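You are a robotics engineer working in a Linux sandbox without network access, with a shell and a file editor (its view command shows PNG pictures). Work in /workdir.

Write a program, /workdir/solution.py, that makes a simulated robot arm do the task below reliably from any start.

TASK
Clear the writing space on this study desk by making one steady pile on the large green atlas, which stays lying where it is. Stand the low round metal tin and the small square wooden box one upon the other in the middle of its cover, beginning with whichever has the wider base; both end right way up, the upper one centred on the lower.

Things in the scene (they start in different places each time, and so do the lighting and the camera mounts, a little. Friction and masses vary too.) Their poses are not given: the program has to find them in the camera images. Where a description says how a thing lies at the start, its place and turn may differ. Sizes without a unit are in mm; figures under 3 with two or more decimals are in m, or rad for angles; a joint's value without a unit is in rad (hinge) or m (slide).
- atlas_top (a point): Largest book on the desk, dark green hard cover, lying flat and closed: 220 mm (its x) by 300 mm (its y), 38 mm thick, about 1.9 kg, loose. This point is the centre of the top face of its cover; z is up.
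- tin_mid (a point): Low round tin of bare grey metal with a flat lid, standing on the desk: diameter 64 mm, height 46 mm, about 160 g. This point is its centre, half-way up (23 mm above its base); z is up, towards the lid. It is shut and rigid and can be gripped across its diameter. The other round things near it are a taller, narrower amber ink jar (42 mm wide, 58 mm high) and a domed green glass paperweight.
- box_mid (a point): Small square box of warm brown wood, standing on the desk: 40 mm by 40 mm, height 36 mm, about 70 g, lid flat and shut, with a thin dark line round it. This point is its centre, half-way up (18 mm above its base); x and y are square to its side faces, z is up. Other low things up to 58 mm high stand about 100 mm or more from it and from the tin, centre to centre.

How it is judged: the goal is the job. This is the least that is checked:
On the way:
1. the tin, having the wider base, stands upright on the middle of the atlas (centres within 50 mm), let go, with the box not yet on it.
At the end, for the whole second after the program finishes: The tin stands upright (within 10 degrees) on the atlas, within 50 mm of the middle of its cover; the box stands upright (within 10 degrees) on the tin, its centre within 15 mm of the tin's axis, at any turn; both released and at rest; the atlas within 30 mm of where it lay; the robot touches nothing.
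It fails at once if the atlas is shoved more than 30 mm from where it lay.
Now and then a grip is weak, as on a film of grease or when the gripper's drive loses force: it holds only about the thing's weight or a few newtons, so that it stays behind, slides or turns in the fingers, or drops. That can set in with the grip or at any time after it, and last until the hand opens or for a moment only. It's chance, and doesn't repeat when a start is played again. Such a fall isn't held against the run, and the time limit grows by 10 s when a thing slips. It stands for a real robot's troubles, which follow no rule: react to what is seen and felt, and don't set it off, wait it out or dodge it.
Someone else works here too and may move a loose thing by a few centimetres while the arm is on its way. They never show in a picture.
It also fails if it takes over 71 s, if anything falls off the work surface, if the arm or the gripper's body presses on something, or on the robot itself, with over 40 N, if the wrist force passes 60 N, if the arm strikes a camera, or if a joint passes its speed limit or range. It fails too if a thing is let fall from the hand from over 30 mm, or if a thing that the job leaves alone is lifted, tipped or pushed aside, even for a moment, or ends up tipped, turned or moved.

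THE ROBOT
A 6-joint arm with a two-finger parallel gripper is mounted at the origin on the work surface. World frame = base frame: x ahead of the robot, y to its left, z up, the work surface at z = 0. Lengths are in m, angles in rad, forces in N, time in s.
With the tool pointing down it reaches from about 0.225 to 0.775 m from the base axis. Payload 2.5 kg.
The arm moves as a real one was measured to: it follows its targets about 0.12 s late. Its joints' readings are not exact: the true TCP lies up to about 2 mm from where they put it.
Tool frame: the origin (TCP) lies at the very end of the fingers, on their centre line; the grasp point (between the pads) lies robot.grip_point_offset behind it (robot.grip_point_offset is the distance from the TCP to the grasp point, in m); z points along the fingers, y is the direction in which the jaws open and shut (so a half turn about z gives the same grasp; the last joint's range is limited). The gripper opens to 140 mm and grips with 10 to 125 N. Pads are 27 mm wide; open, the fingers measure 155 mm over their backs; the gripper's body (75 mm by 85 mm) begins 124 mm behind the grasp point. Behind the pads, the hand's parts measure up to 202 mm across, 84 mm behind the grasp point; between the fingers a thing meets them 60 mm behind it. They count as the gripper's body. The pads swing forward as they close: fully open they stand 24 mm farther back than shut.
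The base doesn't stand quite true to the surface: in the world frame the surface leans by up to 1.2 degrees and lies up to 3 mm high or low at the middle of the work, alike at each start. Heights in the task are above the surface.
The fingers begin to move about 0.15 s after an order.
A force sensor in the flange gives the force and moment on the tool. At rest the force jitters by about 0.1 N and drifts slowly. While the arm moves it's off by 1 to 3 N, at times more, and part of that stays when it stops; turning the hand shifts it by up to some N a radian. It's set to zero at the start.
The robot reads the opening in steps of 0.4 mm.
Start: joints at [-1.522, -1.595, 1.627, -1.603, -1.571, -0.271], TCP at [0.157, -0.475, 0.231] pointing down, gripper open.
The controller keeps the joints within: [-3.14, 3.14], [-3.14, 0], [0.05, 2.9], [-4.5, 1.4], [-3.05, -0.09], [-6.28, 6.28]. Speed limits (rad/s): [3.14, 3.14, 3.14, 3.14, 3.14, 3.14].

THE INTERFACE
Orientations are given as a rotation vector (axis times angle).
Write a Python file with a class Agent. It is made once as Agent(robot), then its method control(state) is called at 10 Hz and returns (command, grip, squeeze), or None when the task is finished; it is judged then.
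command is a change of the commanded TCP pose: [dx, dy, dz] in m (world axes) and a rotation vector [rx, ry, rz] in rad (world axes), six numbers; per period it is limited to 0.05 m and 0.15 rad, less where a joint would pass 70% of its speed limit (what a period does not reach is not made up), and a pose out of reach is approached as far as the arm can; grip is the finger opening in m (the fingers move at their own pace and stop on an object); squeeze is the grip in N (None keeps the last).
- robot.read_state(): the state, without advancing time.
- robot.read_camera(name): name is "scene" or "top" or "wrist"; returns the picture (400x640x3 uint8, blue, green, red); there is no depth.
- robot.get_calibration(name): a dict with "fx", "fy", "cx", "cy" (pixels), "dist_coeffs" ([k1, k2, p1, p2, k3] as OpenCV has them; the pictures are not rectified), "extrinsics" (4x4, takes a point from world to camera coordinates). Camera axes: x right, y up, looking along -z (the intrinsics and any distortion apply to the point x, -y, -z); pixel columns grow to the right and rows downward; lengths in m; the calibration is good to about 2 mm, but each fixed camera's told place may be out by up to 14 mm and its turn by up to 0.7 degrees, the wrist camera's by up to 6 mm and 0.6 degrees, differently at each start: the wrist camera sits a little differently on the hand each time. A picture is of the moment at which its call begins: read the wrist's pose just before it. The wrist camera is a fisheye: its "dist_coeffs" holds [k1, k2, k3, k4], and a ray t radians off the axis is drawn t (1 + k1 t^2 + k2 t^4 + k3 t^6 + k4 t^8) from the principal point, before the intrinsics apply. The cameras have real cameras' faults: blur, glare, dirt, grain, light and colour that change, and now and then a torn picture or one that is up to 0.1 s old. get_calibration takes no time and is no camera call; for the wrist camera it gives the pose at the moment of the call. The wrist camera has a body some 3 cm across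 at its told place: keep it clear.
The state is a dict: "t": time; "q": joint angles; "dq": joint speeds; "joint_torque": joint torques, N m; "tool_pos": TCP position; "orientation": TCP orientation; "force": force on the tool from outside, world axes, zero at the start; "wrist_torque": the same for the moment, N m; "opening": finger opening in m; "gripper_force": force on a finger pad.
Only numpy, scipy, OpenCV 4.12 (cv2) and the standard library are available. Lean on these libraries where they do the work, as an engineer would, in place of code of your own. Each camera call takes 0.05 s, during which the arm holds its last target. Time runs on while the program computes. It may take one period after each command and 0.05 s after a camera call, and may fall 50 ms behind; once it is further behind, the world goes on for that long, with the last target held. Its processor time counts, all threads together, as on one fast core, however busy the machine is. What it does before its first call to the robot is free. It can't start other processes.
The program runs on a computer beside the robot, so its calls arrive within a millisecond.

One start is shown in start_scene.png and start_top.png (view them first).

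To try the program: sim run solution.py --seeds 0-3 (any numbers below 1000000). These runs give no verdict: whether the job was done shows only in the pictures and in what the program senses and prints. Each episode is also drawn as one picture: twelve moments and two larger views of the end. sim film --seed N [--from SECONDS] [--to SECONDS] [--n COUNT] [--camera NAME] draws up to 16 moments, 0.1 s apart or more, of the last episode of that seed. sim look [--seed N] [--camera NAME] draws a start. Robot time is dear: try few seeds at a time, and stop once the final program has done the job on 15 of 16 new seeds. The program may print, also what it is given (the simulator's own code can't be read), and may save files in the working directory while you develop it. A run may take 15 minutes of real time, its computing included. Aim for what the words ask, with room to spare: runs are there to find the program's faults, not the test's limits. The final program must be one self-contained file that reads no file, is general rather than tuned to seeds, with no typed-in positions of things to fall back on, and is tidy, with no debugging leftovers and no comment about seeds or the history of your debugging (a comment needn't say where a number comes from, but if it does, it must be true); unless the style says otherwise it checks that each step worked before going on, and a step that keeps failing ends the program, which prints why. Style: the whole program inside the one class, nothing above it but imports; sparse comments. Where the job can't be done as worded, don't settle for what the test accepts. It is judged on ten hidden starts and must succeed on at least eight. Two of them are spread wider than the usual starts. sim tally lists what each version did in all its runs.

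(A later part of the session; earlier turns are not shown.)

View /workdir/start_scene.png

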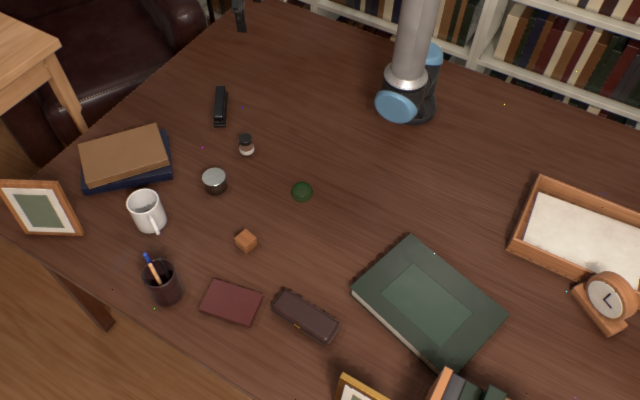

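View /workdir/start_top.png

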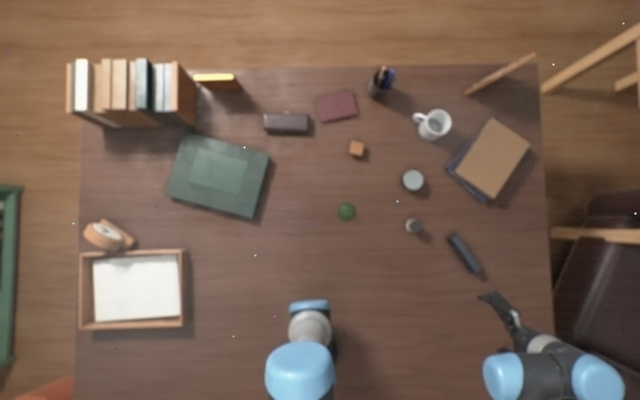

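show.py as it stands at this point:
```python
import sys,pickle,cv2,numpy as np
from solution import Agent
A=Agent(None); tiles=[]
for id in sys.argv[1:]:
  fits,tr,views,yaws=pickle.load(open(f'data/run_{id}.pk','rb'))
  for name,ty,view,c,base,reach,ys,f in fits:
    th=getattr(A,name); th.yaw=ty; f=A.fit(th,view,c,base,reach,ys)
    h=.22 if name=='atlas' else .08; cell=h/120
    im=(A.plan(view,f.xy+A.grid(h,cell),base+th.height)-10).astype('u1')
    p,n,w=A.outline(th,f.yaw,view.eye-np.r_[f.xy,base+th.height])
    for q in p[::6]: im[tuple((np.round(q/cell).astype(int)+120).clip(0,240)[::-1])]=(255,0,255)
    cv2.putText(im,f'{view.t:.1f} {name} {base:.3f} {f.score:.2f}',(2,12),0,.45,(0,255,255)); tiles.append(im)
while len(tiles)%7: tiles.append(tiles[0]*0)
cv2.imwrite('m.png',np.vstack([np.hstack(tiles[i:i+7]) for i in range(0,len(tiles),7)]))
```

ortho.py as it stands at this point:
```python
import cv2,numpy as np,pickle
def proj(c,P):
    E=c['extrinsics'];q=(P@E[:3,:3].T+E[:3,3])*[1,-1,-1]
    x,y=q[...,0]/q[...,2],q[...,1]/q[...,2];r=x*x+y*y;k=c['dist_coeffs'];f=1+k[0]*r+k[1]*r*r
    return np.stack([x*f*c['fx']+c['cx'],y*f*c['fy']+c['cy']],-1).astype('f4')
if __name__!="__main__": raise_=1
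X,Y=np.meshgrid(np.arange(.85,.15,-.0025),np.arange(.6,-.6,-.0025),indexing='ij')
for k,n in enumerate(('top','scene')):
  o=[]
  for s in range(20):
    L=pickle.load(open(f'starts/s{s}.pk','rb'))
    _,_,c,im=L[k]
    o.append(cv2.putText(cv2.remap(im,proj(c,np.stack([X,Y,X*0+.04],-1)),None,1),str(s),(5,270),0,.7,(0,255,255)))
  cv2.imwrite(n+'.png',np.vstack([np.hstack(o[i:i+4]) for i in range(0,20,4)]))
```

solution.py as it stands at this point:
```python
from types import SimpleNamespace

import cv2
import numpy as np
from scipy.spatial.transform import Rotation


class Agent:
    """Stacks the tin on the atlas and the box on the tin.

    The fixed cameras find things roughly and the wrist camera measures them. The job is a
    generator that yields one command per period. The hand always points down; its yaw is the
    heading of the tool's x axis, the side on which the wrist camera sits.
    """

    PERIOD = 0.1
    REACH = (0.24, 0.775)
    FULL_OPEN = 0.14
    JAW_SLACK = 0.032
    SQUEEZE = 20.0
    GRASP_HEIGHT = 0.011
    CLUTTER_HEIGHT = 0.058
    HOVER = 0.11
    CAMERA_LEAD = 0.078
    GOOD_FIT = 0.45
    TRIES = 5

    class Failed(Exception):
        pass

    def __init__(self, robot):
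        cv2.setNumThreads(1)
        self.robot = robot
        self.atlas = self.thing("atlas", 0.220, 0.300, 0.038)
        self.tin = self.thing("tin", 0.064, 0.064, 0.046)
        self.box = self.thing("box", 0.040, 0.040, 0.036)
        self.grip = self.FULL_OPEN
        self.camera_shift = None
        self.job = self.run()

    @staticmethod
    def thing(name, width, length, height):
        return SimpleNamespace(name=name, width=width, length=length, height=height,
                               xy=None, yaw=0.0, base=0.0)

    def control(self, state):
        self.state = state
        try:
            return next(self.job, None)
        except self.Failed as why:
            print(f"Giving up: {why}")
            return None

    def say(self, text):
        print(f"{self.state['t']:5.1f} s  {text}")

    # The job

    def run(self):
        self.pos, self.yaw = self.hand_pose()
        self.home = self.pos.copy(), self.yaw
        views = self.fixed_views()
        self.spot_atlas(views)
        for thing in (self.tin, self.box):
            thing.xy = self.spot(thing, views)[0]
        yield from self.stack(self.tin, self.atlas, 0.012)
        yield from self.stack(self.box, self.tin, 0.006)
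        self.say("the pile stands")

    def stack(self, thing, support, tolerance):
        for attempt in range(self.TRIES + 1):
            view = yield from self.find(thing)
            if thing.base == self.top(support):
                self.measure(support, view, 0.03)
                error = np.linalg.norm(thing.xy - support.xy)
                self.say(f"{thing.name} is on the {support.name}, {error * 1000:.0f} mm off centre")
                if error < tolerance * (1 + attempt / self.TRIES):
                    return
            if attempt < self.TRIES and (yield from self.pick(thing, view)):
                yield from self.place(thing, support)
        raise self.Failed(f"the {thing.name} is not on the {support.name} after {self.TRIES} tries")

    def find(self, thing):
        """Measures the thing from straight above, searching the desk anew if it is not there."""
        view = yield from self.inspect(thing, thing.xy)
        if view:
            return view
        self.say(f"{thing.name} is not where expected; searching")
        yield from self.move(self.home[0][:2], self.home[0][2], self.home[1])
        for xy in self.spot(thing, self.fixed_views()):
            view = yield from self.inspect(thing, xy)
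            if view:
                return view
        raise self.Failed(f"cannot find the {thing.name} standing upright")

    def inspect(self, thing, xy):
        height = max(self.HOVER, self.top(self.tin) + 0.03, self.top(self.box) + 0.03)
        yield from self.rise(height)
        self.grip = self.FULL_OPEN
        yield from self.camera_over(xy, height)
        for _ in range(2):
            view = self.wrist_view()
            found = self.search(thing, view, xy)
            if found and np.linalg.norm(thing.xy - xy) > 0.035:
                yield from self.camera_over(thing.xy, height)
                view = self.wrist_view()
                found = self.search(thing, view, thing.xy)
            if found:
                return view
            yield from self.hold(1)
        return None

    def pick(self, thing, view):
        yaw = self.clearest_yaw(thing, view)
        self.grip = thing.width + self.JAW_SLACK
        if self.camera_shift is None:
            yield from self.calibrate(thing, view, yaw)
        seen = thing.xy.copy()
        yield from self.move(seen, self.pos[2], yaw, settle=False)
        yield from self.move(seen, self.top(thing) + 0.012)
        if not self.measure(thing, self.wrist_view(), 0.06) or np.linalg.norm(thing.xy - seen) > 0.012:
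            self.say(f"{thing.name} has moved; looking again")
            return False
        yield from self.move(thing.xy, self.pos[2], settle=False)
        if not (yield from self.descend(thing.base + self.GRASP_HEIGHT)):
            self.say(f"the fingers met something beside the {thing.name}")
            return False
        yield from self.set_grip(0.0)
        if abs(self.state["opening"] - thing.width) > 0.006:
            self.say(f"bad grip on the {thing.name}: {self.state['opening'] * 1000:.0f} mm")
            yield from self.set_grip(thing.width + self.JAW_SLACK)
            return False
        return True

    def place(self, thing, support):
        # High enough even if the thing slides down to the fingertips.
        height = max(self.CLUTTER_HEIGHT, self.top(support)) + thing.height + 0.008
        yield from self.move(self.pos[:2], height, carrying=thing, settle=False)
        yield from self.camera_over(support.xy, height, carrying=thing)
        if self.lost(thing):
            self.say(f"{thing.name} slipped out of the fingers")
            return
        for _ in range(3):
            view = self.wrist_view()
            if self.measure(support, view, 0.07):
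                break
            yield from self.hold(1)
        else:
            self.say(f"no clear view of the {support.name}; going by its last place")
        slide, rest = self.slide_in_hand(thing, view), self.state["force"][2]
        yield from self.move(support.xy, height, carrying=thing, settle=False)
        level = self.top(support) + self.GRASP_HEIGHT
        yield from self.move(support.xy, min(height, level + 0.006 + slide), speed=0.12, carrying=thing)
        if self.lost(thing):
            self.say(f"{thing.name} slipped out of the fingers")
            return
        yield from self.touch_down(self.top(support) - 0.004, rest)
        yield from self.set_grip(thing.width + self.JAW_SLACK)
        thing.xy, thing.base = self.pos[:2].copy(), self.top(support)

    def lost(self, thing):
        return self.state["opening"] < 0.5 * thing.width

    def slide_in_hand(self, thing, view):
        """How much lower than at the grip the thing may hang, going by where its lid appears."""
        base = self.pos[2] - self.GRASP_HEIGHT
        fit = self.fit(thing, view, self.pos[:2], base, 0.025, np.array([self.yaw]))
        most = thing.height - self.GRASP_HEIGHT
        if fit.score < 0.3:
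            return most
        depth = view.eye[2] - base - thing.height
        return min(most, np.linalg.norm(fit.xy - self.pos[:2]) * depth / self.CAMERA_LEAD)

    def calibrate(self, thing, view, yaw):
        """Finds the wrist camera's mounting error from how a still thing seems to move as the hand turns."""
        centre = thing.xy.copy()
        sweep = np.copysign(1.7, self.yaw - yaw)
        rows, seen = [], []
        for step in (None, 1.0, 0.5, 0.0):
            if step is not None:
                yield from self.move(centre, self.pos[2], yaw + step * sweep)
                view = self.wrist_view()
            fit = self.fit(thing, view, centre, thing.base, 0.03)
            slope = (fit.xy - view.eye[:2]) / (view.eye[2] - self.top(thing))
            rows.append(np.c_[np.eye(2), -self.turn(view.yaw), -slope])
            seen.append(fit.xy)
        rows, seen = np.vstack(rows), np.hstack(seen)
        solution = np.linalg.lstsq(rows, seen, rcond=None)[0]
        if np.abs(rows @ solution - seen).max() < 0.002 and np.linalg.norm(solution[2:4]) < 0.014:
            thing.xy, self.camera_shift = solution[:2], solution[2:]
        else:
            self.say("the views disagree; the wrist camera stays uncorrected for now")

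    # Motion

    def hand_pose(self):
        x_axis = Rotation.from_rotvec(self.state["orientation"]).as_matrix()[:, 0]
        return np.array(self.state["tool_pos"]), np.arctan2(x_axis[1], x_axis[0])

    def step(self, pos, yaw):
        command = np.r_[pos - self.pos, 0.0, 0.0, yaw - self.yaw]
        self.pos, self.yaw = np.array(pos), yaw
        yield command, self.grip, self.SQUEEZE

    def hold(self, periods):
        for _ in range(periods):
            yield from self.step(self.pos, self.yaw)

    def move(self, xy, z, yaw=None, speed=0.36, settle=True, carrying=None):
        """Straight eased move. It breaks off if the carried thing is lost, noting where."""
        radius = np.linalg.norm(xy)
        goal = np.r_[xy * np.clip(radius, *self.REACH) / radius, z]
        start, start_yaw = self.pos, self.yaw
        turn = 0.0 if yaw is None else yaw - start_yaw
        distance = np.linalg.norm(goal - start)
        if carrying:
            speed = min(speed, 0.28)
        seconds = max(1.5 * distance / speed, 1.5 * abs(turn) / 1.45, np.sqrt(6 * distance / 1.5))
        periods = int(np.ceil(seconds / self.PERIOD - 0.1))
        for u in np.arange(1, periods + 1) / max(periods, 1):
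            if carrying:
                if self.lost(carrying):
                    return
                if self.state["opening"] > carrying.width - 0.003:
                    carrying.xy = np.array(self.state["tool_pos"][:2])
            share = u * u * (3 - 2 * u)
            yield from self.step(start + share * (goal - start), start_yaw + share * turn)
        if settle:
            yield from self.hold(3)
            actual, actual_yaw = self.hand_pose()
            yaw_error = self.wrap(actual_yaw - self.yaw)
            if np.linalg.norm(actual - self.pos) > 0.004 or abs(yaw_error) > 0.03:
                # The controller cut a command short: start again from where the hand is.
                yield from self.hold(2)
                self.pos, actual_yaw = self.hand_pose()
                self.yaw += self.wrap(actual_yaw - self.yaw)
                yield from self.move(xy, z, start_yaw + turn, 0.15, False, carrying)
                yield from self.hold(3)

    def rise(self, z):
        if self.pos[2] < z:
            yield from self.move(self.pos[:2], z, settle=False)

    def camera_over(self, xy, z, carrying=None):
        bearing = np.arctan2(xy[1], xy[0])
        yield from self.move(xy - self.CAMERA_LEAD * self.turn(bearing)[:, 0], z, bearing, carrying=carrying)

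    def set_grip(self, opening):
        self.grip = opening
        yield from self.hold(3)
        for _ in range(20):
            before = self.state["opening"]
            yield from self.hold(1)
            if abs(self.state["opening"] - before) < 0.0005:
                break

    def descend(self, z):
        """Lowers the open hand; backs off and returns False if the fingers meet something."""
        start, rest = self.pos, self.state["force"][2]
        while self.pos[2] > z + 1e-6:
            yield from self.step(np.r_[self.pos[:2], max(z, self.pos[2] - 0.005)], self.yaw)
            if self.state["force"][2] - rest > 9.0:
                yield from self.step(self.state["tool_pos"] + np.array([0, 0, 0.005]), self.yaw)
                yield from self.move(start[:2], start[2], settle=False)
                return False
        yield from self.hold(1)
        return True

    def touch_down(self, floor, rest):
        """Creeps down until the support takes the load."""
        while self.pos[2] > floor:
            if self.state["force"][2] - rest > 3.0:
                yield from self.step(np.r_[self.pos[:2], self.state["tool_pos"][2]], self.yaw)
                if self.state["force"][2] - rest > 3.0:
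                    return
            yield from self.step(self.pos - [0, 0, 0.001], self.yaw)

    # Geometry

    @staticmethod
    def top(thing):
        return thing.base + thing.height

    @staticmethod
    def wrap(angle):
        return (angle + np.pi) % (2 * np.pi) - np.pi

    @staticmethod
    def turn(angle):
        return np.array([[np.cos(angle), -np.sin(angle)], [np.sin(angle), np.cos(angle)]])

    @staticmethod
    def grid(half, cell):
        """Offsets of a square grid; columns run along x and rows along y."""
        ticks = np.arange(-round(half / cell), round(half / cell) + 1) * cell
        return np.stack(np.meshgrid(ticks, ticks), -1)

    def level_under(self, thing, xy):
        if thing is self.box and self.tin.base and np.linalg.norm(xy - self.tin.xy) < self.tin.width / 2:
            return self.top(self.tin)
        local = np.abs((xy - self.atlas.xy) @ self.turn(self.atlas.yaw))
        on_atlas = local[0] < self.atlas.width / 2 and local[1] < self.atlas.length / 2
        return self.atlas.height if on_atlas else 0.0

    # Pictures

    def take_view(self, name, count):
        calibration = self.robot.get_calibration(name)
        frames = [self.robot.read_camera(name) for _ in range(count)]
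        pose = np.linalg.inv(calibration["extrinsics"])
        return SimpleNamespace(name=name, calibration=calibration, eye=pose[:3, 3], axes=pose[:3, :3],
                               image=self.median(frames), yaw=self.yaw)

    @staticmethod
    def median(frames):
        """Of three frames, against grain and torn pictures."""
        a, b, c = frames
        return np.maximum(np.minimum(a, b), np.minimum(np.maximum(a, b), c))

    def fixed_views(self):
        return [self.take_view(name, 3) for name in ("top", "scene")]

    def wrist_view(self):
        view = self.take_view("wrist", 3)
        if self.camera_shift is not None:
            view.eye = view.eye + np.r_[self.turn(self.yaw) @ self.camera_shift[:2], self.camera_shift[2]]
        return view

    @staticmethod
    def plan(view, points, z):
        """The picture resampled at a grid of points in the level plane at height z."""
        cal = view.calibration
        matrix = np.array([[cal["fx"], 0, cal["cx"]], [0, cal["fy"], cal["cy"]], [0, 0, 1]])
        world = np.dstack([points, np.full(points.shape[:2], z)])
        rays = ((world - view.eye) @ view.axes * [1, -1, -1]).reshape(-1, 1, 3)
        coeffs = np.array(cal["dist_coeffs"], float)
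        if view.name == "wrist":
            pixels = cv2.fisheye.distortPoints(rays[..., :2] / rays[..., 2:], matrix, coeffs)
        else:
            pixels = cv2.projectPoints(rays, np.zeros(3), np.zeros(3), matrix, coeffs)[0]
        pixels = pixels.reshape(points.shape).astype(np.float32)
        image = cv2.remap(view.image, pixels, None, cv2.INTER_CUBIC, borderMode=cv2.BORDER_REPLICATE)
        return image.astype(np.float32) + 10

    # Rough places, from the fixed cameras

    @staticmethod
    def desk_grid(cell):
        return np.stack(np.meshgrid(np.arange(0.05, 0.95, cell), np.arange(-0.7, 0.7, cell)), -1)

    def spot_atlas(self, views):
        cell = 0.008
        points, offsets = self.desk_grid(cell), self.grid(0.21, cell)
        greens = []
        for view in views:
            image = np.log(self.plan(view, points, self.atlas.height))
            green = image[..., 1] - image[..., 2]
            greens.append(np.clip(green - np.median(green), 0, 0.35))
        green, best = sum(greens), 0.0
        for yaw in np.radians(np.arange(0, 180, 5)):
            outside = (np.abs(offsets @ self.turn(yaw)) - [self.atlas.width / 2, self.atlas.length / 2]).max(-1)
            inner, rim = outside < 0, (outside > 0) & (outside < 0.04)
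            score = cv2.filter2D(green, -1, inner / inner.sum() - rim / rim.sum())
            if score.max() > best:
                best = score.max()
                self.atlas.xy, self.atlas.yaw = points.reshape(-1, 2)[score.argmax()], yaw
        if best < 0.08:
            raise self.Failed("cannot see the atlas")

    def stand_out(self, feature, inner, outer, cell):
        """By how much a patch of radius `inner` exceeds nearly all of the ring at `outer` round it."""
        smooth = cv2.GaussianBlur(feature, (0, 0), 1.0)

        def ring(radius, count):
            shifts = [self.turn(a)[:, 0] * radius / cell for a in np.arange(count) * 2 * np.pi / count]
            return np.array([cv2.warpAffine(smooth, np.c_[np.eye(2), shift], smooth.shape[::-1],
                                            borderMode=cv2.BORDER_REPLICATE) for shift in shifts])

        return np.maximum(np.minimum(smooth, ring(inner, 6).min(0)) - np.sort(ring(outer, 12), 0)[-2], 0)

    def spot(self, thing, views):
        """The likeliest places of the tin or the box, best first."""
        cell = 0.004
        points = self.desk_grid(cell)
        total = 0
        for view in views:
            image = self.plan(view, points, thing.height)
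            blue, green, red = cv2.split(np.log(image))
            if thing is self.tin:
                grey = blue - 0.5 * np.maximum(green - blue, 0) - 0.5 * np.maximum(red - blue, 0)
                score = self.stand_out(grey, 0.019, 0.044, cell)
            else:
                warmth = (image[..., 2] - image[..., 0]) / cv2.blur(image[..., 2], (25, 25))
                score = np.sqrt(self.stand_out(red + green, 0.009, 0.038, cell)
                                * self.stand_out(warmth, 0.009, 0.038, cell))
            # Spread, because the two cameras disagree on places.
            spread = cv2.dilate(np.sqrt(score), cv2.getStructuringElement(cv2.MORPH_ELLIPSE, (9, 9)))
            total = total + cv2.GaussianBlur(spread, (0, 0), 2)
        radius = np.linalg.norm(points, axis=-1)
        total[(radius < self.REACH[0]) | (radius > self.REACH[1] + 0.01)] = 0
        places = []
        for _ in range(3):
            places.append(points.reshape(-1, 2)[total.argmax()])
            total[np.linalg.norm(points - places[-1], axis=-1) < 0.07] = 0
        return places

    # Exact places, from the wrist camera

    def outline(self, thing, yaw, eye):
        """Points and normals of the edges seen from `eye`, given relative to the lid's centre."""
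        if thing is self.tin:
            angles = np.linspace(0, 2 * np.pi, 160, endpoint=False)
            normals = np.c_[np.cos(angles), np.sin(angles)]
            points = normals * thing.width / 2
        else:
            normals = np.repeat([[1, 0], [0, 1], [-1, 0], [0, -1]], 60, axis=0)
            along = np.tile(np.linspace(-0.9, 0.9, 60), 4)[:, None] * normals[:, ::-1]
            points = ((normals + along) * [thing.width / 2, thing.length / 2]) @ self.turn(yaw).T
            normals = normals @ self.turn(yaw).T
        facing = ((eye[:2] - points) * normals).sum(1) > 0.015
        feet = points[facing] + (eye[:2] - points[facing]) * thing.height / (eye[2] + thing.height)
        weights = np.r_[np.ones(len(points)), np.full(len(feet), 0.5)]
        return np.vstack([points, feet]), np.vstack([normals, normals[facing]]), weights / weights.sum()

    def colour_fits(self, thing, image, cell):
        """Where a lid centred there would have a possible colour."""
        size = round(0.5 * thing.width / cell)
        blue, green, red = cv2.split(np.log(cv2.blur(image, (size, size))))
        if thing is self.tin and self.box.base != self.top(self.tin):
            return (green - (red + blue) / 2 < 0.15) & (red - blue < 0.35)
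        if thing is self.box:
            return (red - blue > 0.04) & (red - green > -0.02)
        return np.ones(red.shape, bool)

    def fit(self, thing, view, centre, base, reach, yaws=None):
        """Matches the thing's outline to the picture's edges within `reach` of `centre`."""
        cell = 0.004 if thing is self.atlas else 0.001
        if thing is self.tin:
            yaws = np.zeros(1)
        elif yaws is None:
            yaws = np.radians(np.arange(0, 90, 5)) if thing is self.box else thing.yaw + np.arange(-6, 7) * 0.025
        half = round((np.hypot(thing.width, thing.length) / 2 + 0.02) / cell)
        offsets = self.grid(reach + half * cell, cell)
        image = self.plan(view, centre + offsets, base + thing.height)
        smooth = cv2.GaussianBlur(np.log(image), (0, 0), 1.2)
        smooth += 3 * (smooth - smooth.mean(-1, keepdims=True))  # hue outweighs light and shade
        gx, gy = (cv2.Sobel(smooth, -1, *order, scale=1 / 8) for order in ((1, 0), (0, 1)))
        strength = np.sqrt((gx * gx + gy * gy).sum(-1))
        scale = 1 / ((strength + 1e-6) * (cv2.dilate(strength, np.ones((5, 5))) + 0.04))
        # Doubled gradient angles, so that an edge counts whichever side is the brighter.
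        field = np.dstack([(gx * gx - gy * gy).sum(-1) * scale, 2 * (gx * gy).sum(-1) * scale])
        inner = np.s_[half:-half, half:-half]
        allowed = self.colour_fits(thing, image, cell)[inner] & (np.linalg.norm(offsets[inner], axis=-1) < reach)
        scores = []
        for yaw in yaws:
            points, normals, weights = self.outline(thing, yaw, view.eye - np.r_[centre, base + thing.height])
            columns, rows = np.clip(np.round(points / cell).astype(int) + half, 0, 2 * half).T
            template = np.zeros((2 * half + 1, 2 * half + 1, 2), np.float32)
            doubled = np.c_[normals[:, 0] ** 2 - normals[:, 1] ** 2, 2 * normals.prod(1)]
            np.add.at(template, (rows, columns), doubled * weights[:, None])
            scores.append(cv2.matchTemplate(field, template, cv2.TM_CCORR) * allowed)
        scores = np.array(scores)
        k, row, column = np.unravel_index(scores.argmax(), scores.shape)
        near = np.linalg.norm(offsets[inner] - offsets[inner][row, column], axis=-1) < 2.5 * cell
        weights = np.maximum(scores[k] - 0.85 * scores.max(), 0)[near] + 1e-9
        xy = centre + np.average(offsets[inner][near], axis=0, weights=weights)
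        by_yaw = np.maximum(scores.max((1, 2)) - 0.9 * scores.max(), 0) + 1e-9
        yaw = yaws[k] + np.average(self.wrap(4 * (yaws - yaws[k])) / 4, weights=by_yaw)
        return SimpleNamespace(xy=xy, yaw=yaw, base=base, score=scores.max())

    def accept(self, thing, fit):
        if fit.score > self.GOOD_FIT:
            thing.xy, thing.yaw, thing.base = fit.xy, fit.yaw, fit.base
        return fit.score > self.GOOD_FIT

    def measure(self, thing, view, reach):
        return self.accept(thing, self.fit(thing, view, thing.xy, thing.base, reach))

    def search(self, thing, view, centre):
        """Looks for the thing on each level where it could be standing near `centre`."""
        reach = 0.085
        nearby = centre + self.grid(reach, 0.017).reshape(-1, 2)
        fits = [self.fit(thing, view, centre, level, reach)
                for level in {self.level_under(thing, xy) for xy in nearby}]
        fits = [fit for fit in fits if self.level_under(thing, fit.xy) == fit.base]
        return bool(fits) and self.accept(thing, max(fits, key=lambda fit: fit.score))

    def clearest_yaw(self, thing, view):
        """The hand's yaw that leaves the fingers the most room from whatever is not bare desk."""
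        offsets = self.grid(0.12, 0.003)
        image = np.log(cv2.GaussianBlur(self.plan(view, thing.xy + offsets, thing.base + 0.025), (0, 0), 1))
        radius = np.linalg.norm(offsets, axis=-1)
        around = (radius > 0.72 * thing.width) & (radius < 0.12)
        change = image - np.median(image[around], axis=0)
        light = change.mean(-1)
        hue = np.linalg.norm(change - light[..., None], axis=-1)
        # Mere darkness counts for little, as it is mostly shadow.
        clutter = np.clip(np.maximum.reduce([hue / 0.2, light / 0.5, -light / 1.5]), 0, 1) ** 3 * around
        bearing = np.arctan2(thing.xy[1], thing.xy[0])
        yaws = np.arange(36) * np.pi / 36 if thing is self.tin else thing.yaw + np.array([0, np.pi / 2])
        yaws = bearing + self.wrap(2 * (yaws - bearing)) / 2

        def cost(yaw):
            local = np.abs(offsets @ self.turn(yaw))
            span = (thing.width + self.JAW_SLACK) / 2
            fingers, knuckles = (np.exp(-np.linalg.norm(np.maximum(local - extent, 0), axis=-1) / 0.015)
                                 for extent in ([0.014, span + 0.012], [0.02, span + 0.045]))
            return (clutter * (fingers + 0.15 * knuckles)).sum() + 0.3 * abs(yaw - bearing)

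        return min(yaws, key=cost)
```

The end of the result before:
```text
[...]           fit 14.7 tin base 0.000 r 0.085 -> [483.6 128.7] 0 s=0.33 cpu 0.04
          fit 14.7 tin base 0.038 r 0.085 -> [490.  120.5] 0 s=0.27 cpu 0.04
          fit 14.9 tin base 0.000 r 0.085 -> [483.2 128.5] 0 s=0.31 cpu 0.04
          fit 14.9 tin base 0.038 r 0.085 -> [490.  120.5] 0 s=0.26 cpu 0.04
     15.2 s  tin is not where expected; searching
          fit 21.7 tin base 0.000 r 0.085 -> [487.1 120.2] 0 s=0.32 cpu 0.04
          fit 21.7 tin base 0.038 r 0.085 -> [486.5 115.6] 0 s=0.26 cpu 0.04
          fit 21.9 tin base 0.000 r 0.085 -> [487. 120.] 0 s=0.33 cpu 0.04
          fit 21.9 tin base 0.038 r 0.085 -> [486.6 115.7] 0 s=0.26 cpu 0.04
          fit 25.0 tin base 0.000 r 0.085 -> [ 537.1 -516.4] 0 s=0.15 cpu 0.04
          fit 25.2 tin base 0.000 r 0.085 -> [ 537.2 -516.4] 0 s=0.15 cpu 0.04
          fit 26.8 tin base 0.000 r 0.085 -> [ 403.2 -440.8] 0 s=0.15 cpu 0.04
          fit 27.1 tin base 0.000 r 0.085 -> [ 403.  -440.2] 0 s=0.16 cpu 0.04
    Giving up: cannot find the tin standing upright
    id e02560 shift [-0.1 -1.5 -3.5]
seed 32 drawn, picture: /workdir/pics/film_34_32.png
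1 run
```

```bash
cd /workdir; cat > big.py <<'E'
import sys,pickle,cv2,numpy as np
from solution import Agent
A=Agent(None); tiles=[]
for a in sys.argv[1:]:
  id,t=a.split(':'); fits=pickle.load(open(f'data/run_{id}.pk','rb'))[0]
  name,ty,view,c,base,reach,ys,f=max([x for x in fits if abs(x[2].t-float(t))<.11 and x[0]!='atlas'],key=lambda x:x[7].score)
  tiles.append(cv2.putText((A.plan(view,f.xy+A.grid(.06,.0003),base+getattr(A,name).height)-10).clip(0,255).astype('u1'),a,(2,14),0,.5,(0,255,255)))
while len(tiles)%4: tiles.append(tiles[0]*0)
cv2.imwrite('m.png',np.vstack([np.hstack(tiles[i:i+4]) for i in range(0,len(tiles),4)]))
E
python3 big.py 97a80b:19.6 97a80b:21.6 97a80b:29.8 97a80b:32.1 68671f:18.4 68671f:20.8 68671f:34.0 68671f:36.2 e02560:14.7 e02560:21.7 97a80b:35.7 97a80b:40.1; sim film --seed 30 --from 26 --to 28 --n 12
```

View /workdir/m.png

```text
picture: /workdir/pics/part_0_30.png
```

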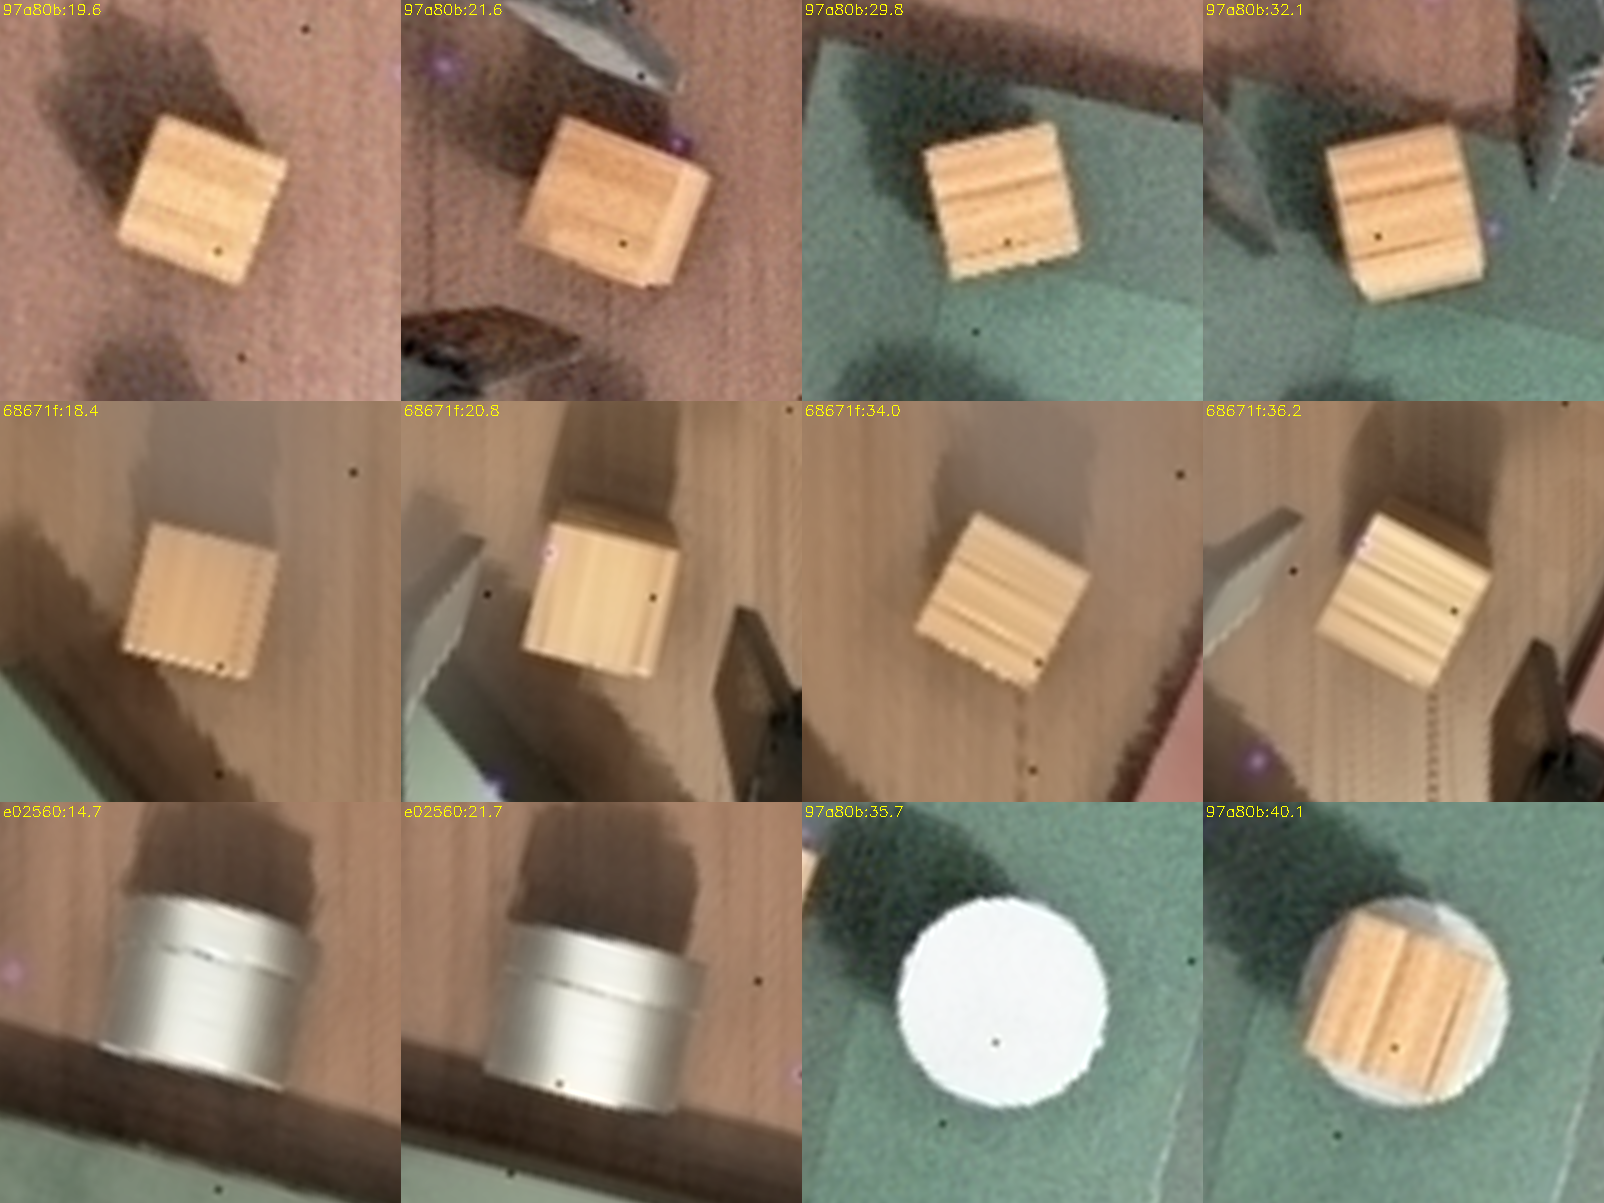

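```bash
cd /workdir; cat > side.py <<'E'
import pickle,glob,numpy as np,cv2
from solution import Agent
A=Agent(None)
def sides(view,f):
    cell=.0005; off=A.grid(.028,cell)
    im=np.log(A.plan(view,f.xy+off@A.turn(f.yaw).T,f.base+.036)); im=im+3*(im-im.mean(-1,keepdims=True))
    t=off[0,:,0]; mid=np.abs(t)<.014; out=[]
    for prof in(im[mid].mean(0),im[:,mid].mean(1)):
        g=np.linalg.norm(np.gradient(prof,axis=0),axis=1); e=[]
        for sg in(1,-1):
            m=(t*sg>.015)&(t*sg<.025); w=np.maximum(g[m]-.6*g[m].max(),0); e.append(np.average(t[m],weights=w))
        out.append(e[0]-e[1])
    return np.array(out)*1e3
for fn in glob.glob('data/run_*'):
  fits=pickle.load(open(fn,'rb'))[0]
  for name,ty,view,c,base,reach,ys,f in fits:
    if name=='box' and reach==.085 and f.score>.4 and f.score==max(g[7].score for g in fits if g[2] is view and g[0]==name):
      f=A.fit(A.box,view,f.xy,base,.02); s=sides(view,f)
      print(fn[9:15],round(view.t,1),base.__round__(3),round(np.linalg.norm(f.xy-view.eye[:2])*1e3),s.round(1),round(abs(s[0]-s[1]),1))
E
python3 side.py
```

```text
68671f 18.4 0.0 6 [40.  40.2] 0.2
68671f 34.0 0.0 9 [40.3 40.2] 0.1
68671f 44.9 0.084 5 [42.  38.4] 3.5
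20ea0a 28.1 0.0 6 [40.6 40.8] 0.2
20ea0a 35.2 0.0 77 [44.1 43.9] 0.3
20ea0a 36.2 0.0 8 [40.8 40.7] 0.1
20ea0a 48.9 0.084 10 [38.8 41.2] 2.5
97a80b 19.6 0.0 11 [41.4 41.2] 0.2
97a80b 28.6 0.038 73 [40.9 40.5] 0.4
97a80b 29.8 0.038 11 [40.7 40.6] 0.1
97a80b 40.1 0.084 12 [35.2 44.1] 8.9
d0bfc1 31.5 0.0 19 [40.4 40.7] 0.3
d0bfc1 38.8 0.0 43 [42.  40.1] 1.9
d0bfc1 39.8 0.0 8 [40.4 40.5] 0.0
d0bfc1 52.4 0.084 10 [40.  40.1] 0.1
5ab998 21.0 0.0 5 [40.2 39.9] 0.2
5ab998 32.7 0.084 8 [38.4 42.5] 4.1
11665b 22.3 0.0 0 [41.  40.8] 0.3
11665b 35.0 0.084 6 [38.9 38.6] 0.3
1d7873 20.6 0.0 12 [39.8 39.6] 0.1
1d7873 31.5 0.084 10 [39.2 40.7] 1.5
b14c9b 21.3 0.0 2 [41.  40.2] 0.8
b14c9b 34.4 0.084 16 [38.5 40.9] 2.4
faaf01 20.8 0.0 22 [39.7 40.9] 1.1
faaf01 32.3 0.084 11 [41.  37.8] 3.2
25ebf7 20.7 0.0 11 [40.8 40.6] 0.2
25ebf7 33.1 0.084 15 [39.8 41.5] 1.6
1f3bd1 35.8 0.0 16 [40.1 40.7] 0.6
1f3bd1 45.4 0.038 62 [43.  40.3] 2.7
1f3bd1 46.4 0.038 12 [39.7 39.7] 0.1
1f3bd1 55.6 0.084 12 [41.1 43.1] 2.0
fbd82f 20.1 0.0 3 [40.3 39.9] 0.4
fbd82f 31.6 0.084 11 [43.1 40.5] 2.6
```

```bash
cd /workdir; python3 -c "
import pickle,numpy as np,cv2
from solution import Agent
A=Agent(None);T=[]
for i,t in(('97a80b',35),('68671f',39.5),('25ebf7',26),('b14c9b',26),('20ea0a',43)):
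  f,tr,v,_=pickle.load(open(f'data/run_{i}.pk','rb')); print(tr[np.searchsorted(tr[:,0],t),10])
  sc=[x for x in v if x.name=='scene']; b=[x[7] for x in f if x[0]=='box' and x[7].score>.4]
  for view,xy,z in((sc[0],b[0].xy,.02),(sc[-1],b[-1].xy,.1)):
    c=view.calibration;q=(np.r_[xy,z]-view.eye)@view.axes*[1,-1,-1];u=q[:2]/q[2]*c['fx']+[c['cx'],c['cy']]
    T.append(cv2.resize(cv2.getRectSubPix(view.image,(50,50),tuple(u)),None,fx=7,fy=7,interpolation=cv2.INTER_CUBIC))
cv2.imwrite('m.png',np.vstack([np.hstack(T[::2]),np.hstack(T[1::2])]))"; sim film --seed 30 --from 25.8 --to 27.3 --n 12 --camera wrist
```

View /workdir/m.png

View /workdir/pics/part_0_30.png

```text
0.039165
0.039165
0.038792
0.039165
0.038792
picture: /workdir/pics/part_1_30.png
```

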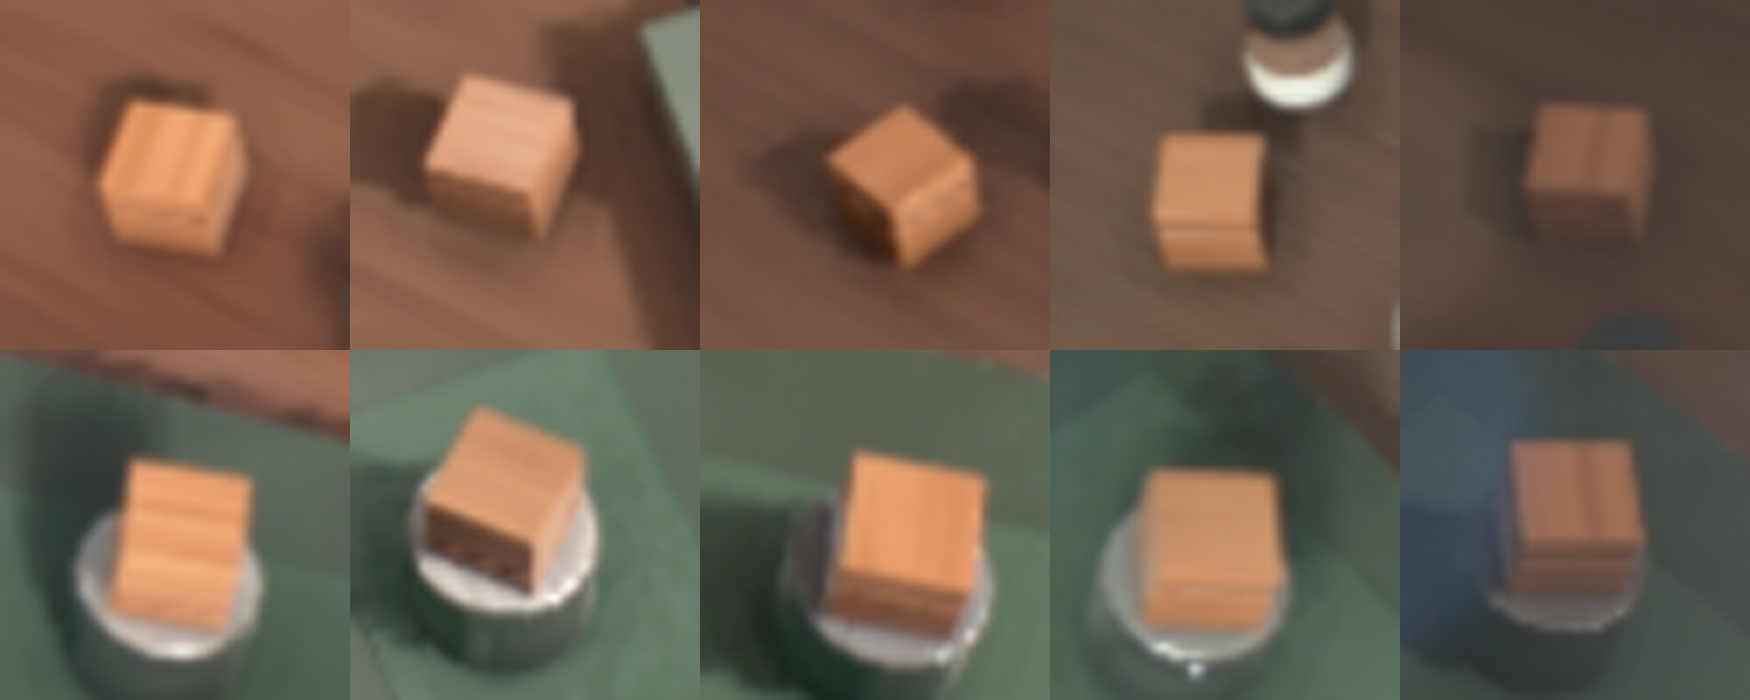

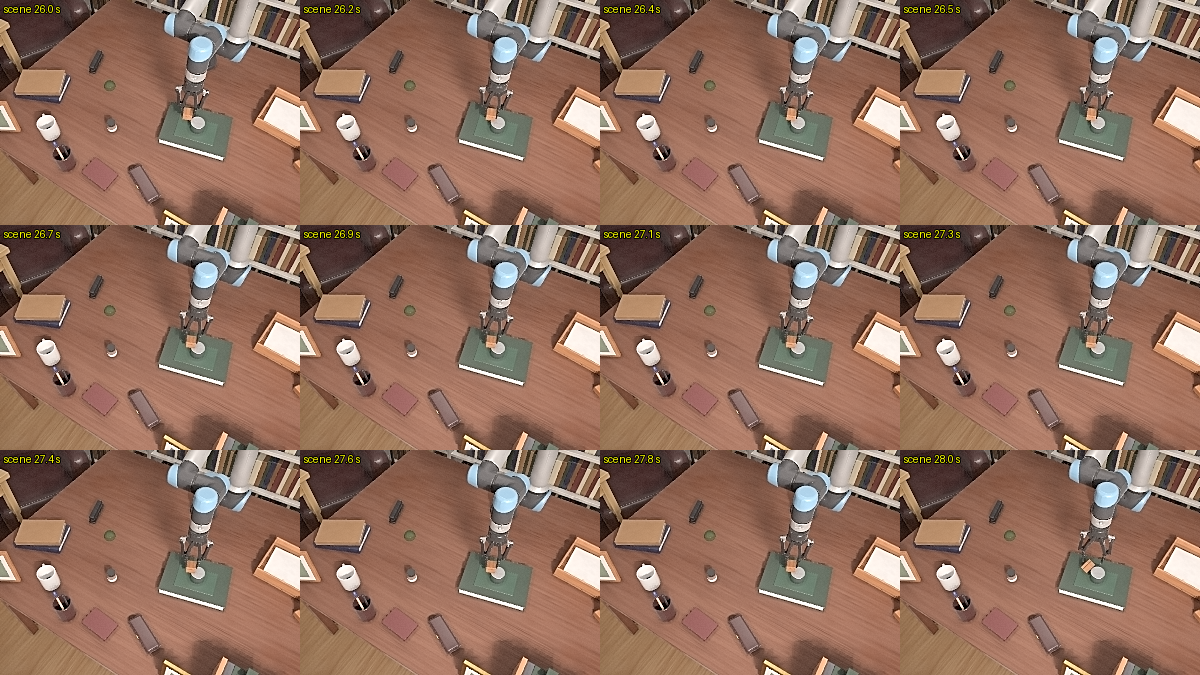

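```bash
cd /workdir; python3 - <<'E'
s=open('solution.py').read()
def R(a,b,n=1):
    global s
    assert s.count(a)==n,a
    s=s.replace(a,b)
R("xy=None, yaw=0.0, base=0.0)","xy=None, yaw=0.0, base=0.0, fell=False)")
R('''        self.say("the pile stands")
''','''        self.say("the pile stands")
        for thing in (self.tin, self.box):
            if thing.fell:
                self.say(f"the {thing.name} fell on the way; its lid cannot be told from its base by sight")
''')
R('''            if attempt < self.TRIES and (yield from self.pick(thing, view)):
                yield from self.place(thing, support)
''','''            elif thing is self.box and thing.fell and self.box_on_side(view):
                raise self.Failed("the box has fallen on its side")
            if attempt < self.TRIES and (yield from self.pick(thing, view)):
                if not (yield from self.place(thing, support)):
                    thing.fell = True
                    self.say(f"{thing.name} slipped out of the fingers")
''')
R('''            self.say(f"{thing.name} slipped out of the fingers")
            return
''','''            return False
''',2)
R('''self.pos[:2].copy(), self.top(support)
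''','''self.pos[:2].copy(), self.top(support)
        return True
''')
R('''            view = yield from self.inspect(thing, xy)
            if view:
                return view
''','''            yield from self.rise(self.home[0][2])
            yield from self.camera_over(xy, self.home[0][2])
            if self.search(thing, self.wrist_view(), xy):
                view = yield from self.inspect(thing, thing.xy)
                if view:
                    return view
''')
R('''        yield from self.move(self.home[0][:2], self.home[0][2], self.home[1])
''','''        yield from self.rise(self.home[0][2])
        yield from self.move(self.home[0][:2], self.home[0][2], self.home[1])
''')
R('''    def clearest_yaw(''','''    def box_on_side(self, view):
        box = self.box
        lying = self.thing(box.name, box.height, box.length, box.width)
        yaws = box.yaw + np.array([0, np.pi / 2])
        upright, on_side = (self.fit(shape, view, box.xy, box.base, 0.01, yaws).score for shape in (box, lying))
        return on_side > upright + 0.02

    def clearest_yaw(''')
R("thing.width) > 0.006","thing.width) > 0.0035")
open('solution.py','w').write(s)
E
cat > side.py <<'E'
import pickle,glob,numpy as np,cv2
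from solution import Agent
A=Agent(None);C=[]
for fn in glob.glob('data/run_*'):
  fits=pickle.load(open(fn,'rb'))[0]
  for name,ty,view,c,base,reach,ys,f in fits:
    if reach==.085 and f.score>.45 and f.score==max(g[7].score for g in fits if g[2] is view and g[0]==name):
      b,g,r=np.log(A.plan(view,f.xy+A.grid(.01,.002),base+.04).mean((0,1))); C.append((name=='tin',g-(r+b)/2,r-b,r-g))
      if name=='box' and base<.08:
        f=A.fit(A.box,view,f.xy,base,.02);ys=f.yaw+np.array([0,np.pi/2])
        print([round(float(A.fit(sh,view,f.xy,base,.01,ys).score),2) for sh in(A.box,A.thing('b',.036,.04,.04))],end=' ')
C=np.array(C)
for k in(1,0): print('\n',k,C[C[:,0]==k].min(0),C[C[:,0]==k].max(0))
for s in range(20):
  L=pickle.load(open(f'starts/s{s}.pk','rb'));V=[]
  from types import SimpleNamespace as N
  for k in(0,1):
    P=np.linalg.inv(L[k][2]['extrinsics']);V.append(N(name=L[k][0],calibration=L[k][2],eye=P[:3,3],axes=P[:3,:3],image=A.median([l[3] for l in L[k::2]])))
  A.spot_atlas(V);print(s,A.atlas.xy.round(2),round(np.degrees(A.atlas.yaw)),A.spot(A.tin,V)[0].round(2),A.spot(A.box,V)[0].round(2),'|',[(A.spot(t,[v])[0]-A.spot(t,V)[0]).round(2).tolist() for t in(A.tin,A.box) for v in V])
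E
python3 side.py
```

```text
[0.76, 0.61] [0.76, 0.59] [0.82, 0.64] [0.58, 0.52] [0.78, 0.62] [0.75, 0.63] [0.74, 0.68] [0.79, 0.69] [0.77, 0.62] [0.71, 0.61] [0.81, 0.65] [0.81, 0.66] [0.78, 0.62] [0.77, 0.62] [0.79, 0.63] [0.79, 0.65] [0.78, 0.67] [0.83, 0.65] [0.68, 0.67] [0.79, 0.67] [0.74, 0.63] 
 1 [ 1.         -0.01113033 -0.12778044 -0.10001945] [1.         0.07015371 0.037045   0.01657343]

 0 [ 0.         -0.05622149  0.4007702   0.15849018] [0.         0.06217718 0.58370256 0.31093645]
0 [0.51 0.11] 135 [ 0.37 -0.25] [ 0.56 -0.2 ] | [[0.01, 0.0], [-0.01, 0.0], [0.0, 0.0], [-0.01, 0.0]]
1 [0.5  0.25] 160 [ 0.52 -0.18] [ 0.51 -0.32] | [[-0.01, 0.0], [0.01, -0.01], [-0.02, 0.0], [0.02, 0.0]]
2 [0.49 0.31] 30 [ 0.53 -0.21] [ 0.44 -0.18] | [[0.0, -0.0], [-0.01, 0.01], [0.0, -0.01], [-0.0, 0.01]]
3 [0.55 0.13] 130 [ 0.42 -0.3 ] [ 0.48 -0.2 ] | [[-0.0, -0.0], [0.0, 0.0], [-0.0, -0.01], [0.0, 0.01]]
4 [0.55 0.17] 150 [ 0.66 -0.04] [ 0.45 -0.12] | [[0.0, 0.0], [-0.0, -0.0], [0.01, 0.0], [-0.0, -0.0]]
5 [0.63 0.27] 60 [ 0.6  -0.37] [0.59 0.02] | [[-0.0, 0.01], [0.0, -0.01], [-0.0, 0.0], [0.0, 0.0]]
6 [0.66 0.11] 75 [ 0.59 -0.08] [ 0.47 -0.28] | [[-0.0, 0.0], [0.0, 0.0], [-0.01, 0.0], [0.0, 0.0]]
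7 [0.51 0.27] 15 [ 0.46 -0.09] [ 0.4  -0.34] | [[0.0, -0.0], [-0.01, 0.01], [0.01, -0.01], [-0.01, 0.01]]
8 [0.54 0.26] 85 [ 0.42 -0.38] [ 0.44 -0.1 ] | [[-0.01, 0.0], [0.01, 0.0], [-0.01, 0.0], [0.01, 0.0]]
9 [0.62 0.32] 20 [ 0.52 -0.22] [ 0.56 -0.06] | [[0.01, 0.0], [-0.0, 0.0], [-0.08, -0.1], [0.0, 0.0]]
10 [0.63 0.27] 20 [ 0.46 -0.14] [ 0.5  -0.31] | [[-0.0, -0.0], [0.0, 0.01], [0.0, -0.0], [0.0, 0.01]]
11 [0.48 0.24] 5 [ 0.33 -0.4 ] [ 0.55 -0.03] | [[-0.0, 0.01], [0.0, -0.01], [-0.0, 0.0], [0.01, -0.0]]
12 [0.47 0.18] 145 [ 0.66 -0.24] [ 0.48 -0.11] | [[-0.0, 0.0], [0.0, -0.01], [-0.01, 0.0], [0.01, 0.0]]
13 [0.51 0.31] 60 [ 0.64 -0.14] [ 0.59 -0.2 ] | [[0.01, 0.0], [-0.01, -0.0], [0.01, 0.0], [-0.01, -0.0]]
14 [0.56 0.29] 45 [ 0.4 -0.3] [ 0.67 -0.24] | [[0.0, -0.0], [0.0, 0.0], [0.0, -0.0], [0.0, 0.0]]
15 [0.55 0.35] 135 [ 0.51 -0.24] [ 0.57 -0.12] | [[0.0, -0.0], [-0.0, 0.0], [0.0, -0.0], [0.0, 0.01]]
16 [0.57 0.2 ] 90 [ 0.57 -0.27] [ 0.41 -0.21] | [[-0.01, -0.02], [0.01, 0.02], [-0.01, -0.02], [0.02, 0.02]]
17 [0.67 0.14] 5 [ 0.34 -0.3 ] [ 0.46 -0.07] | [[-0.01, 0.01], [0.01, -0.0], [-0.01, 0.0], [0.01, -0.0]]
18 [0.5 0.2] 105 [ 0.41 -0.33] [ 0.4  -0.19] | [[-0.0, -0.0], [0.0, 0.0], [-0.01, -0.01], [0.0, 0.01]]
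19 [0.53 0.17] 175 [ 0.51 -0.11] [ 0.5  -0.26] | [[0.01, 0.01], [-0.01, -0.0], [0.01, 0.0], [-0.01, -0.0]]
```

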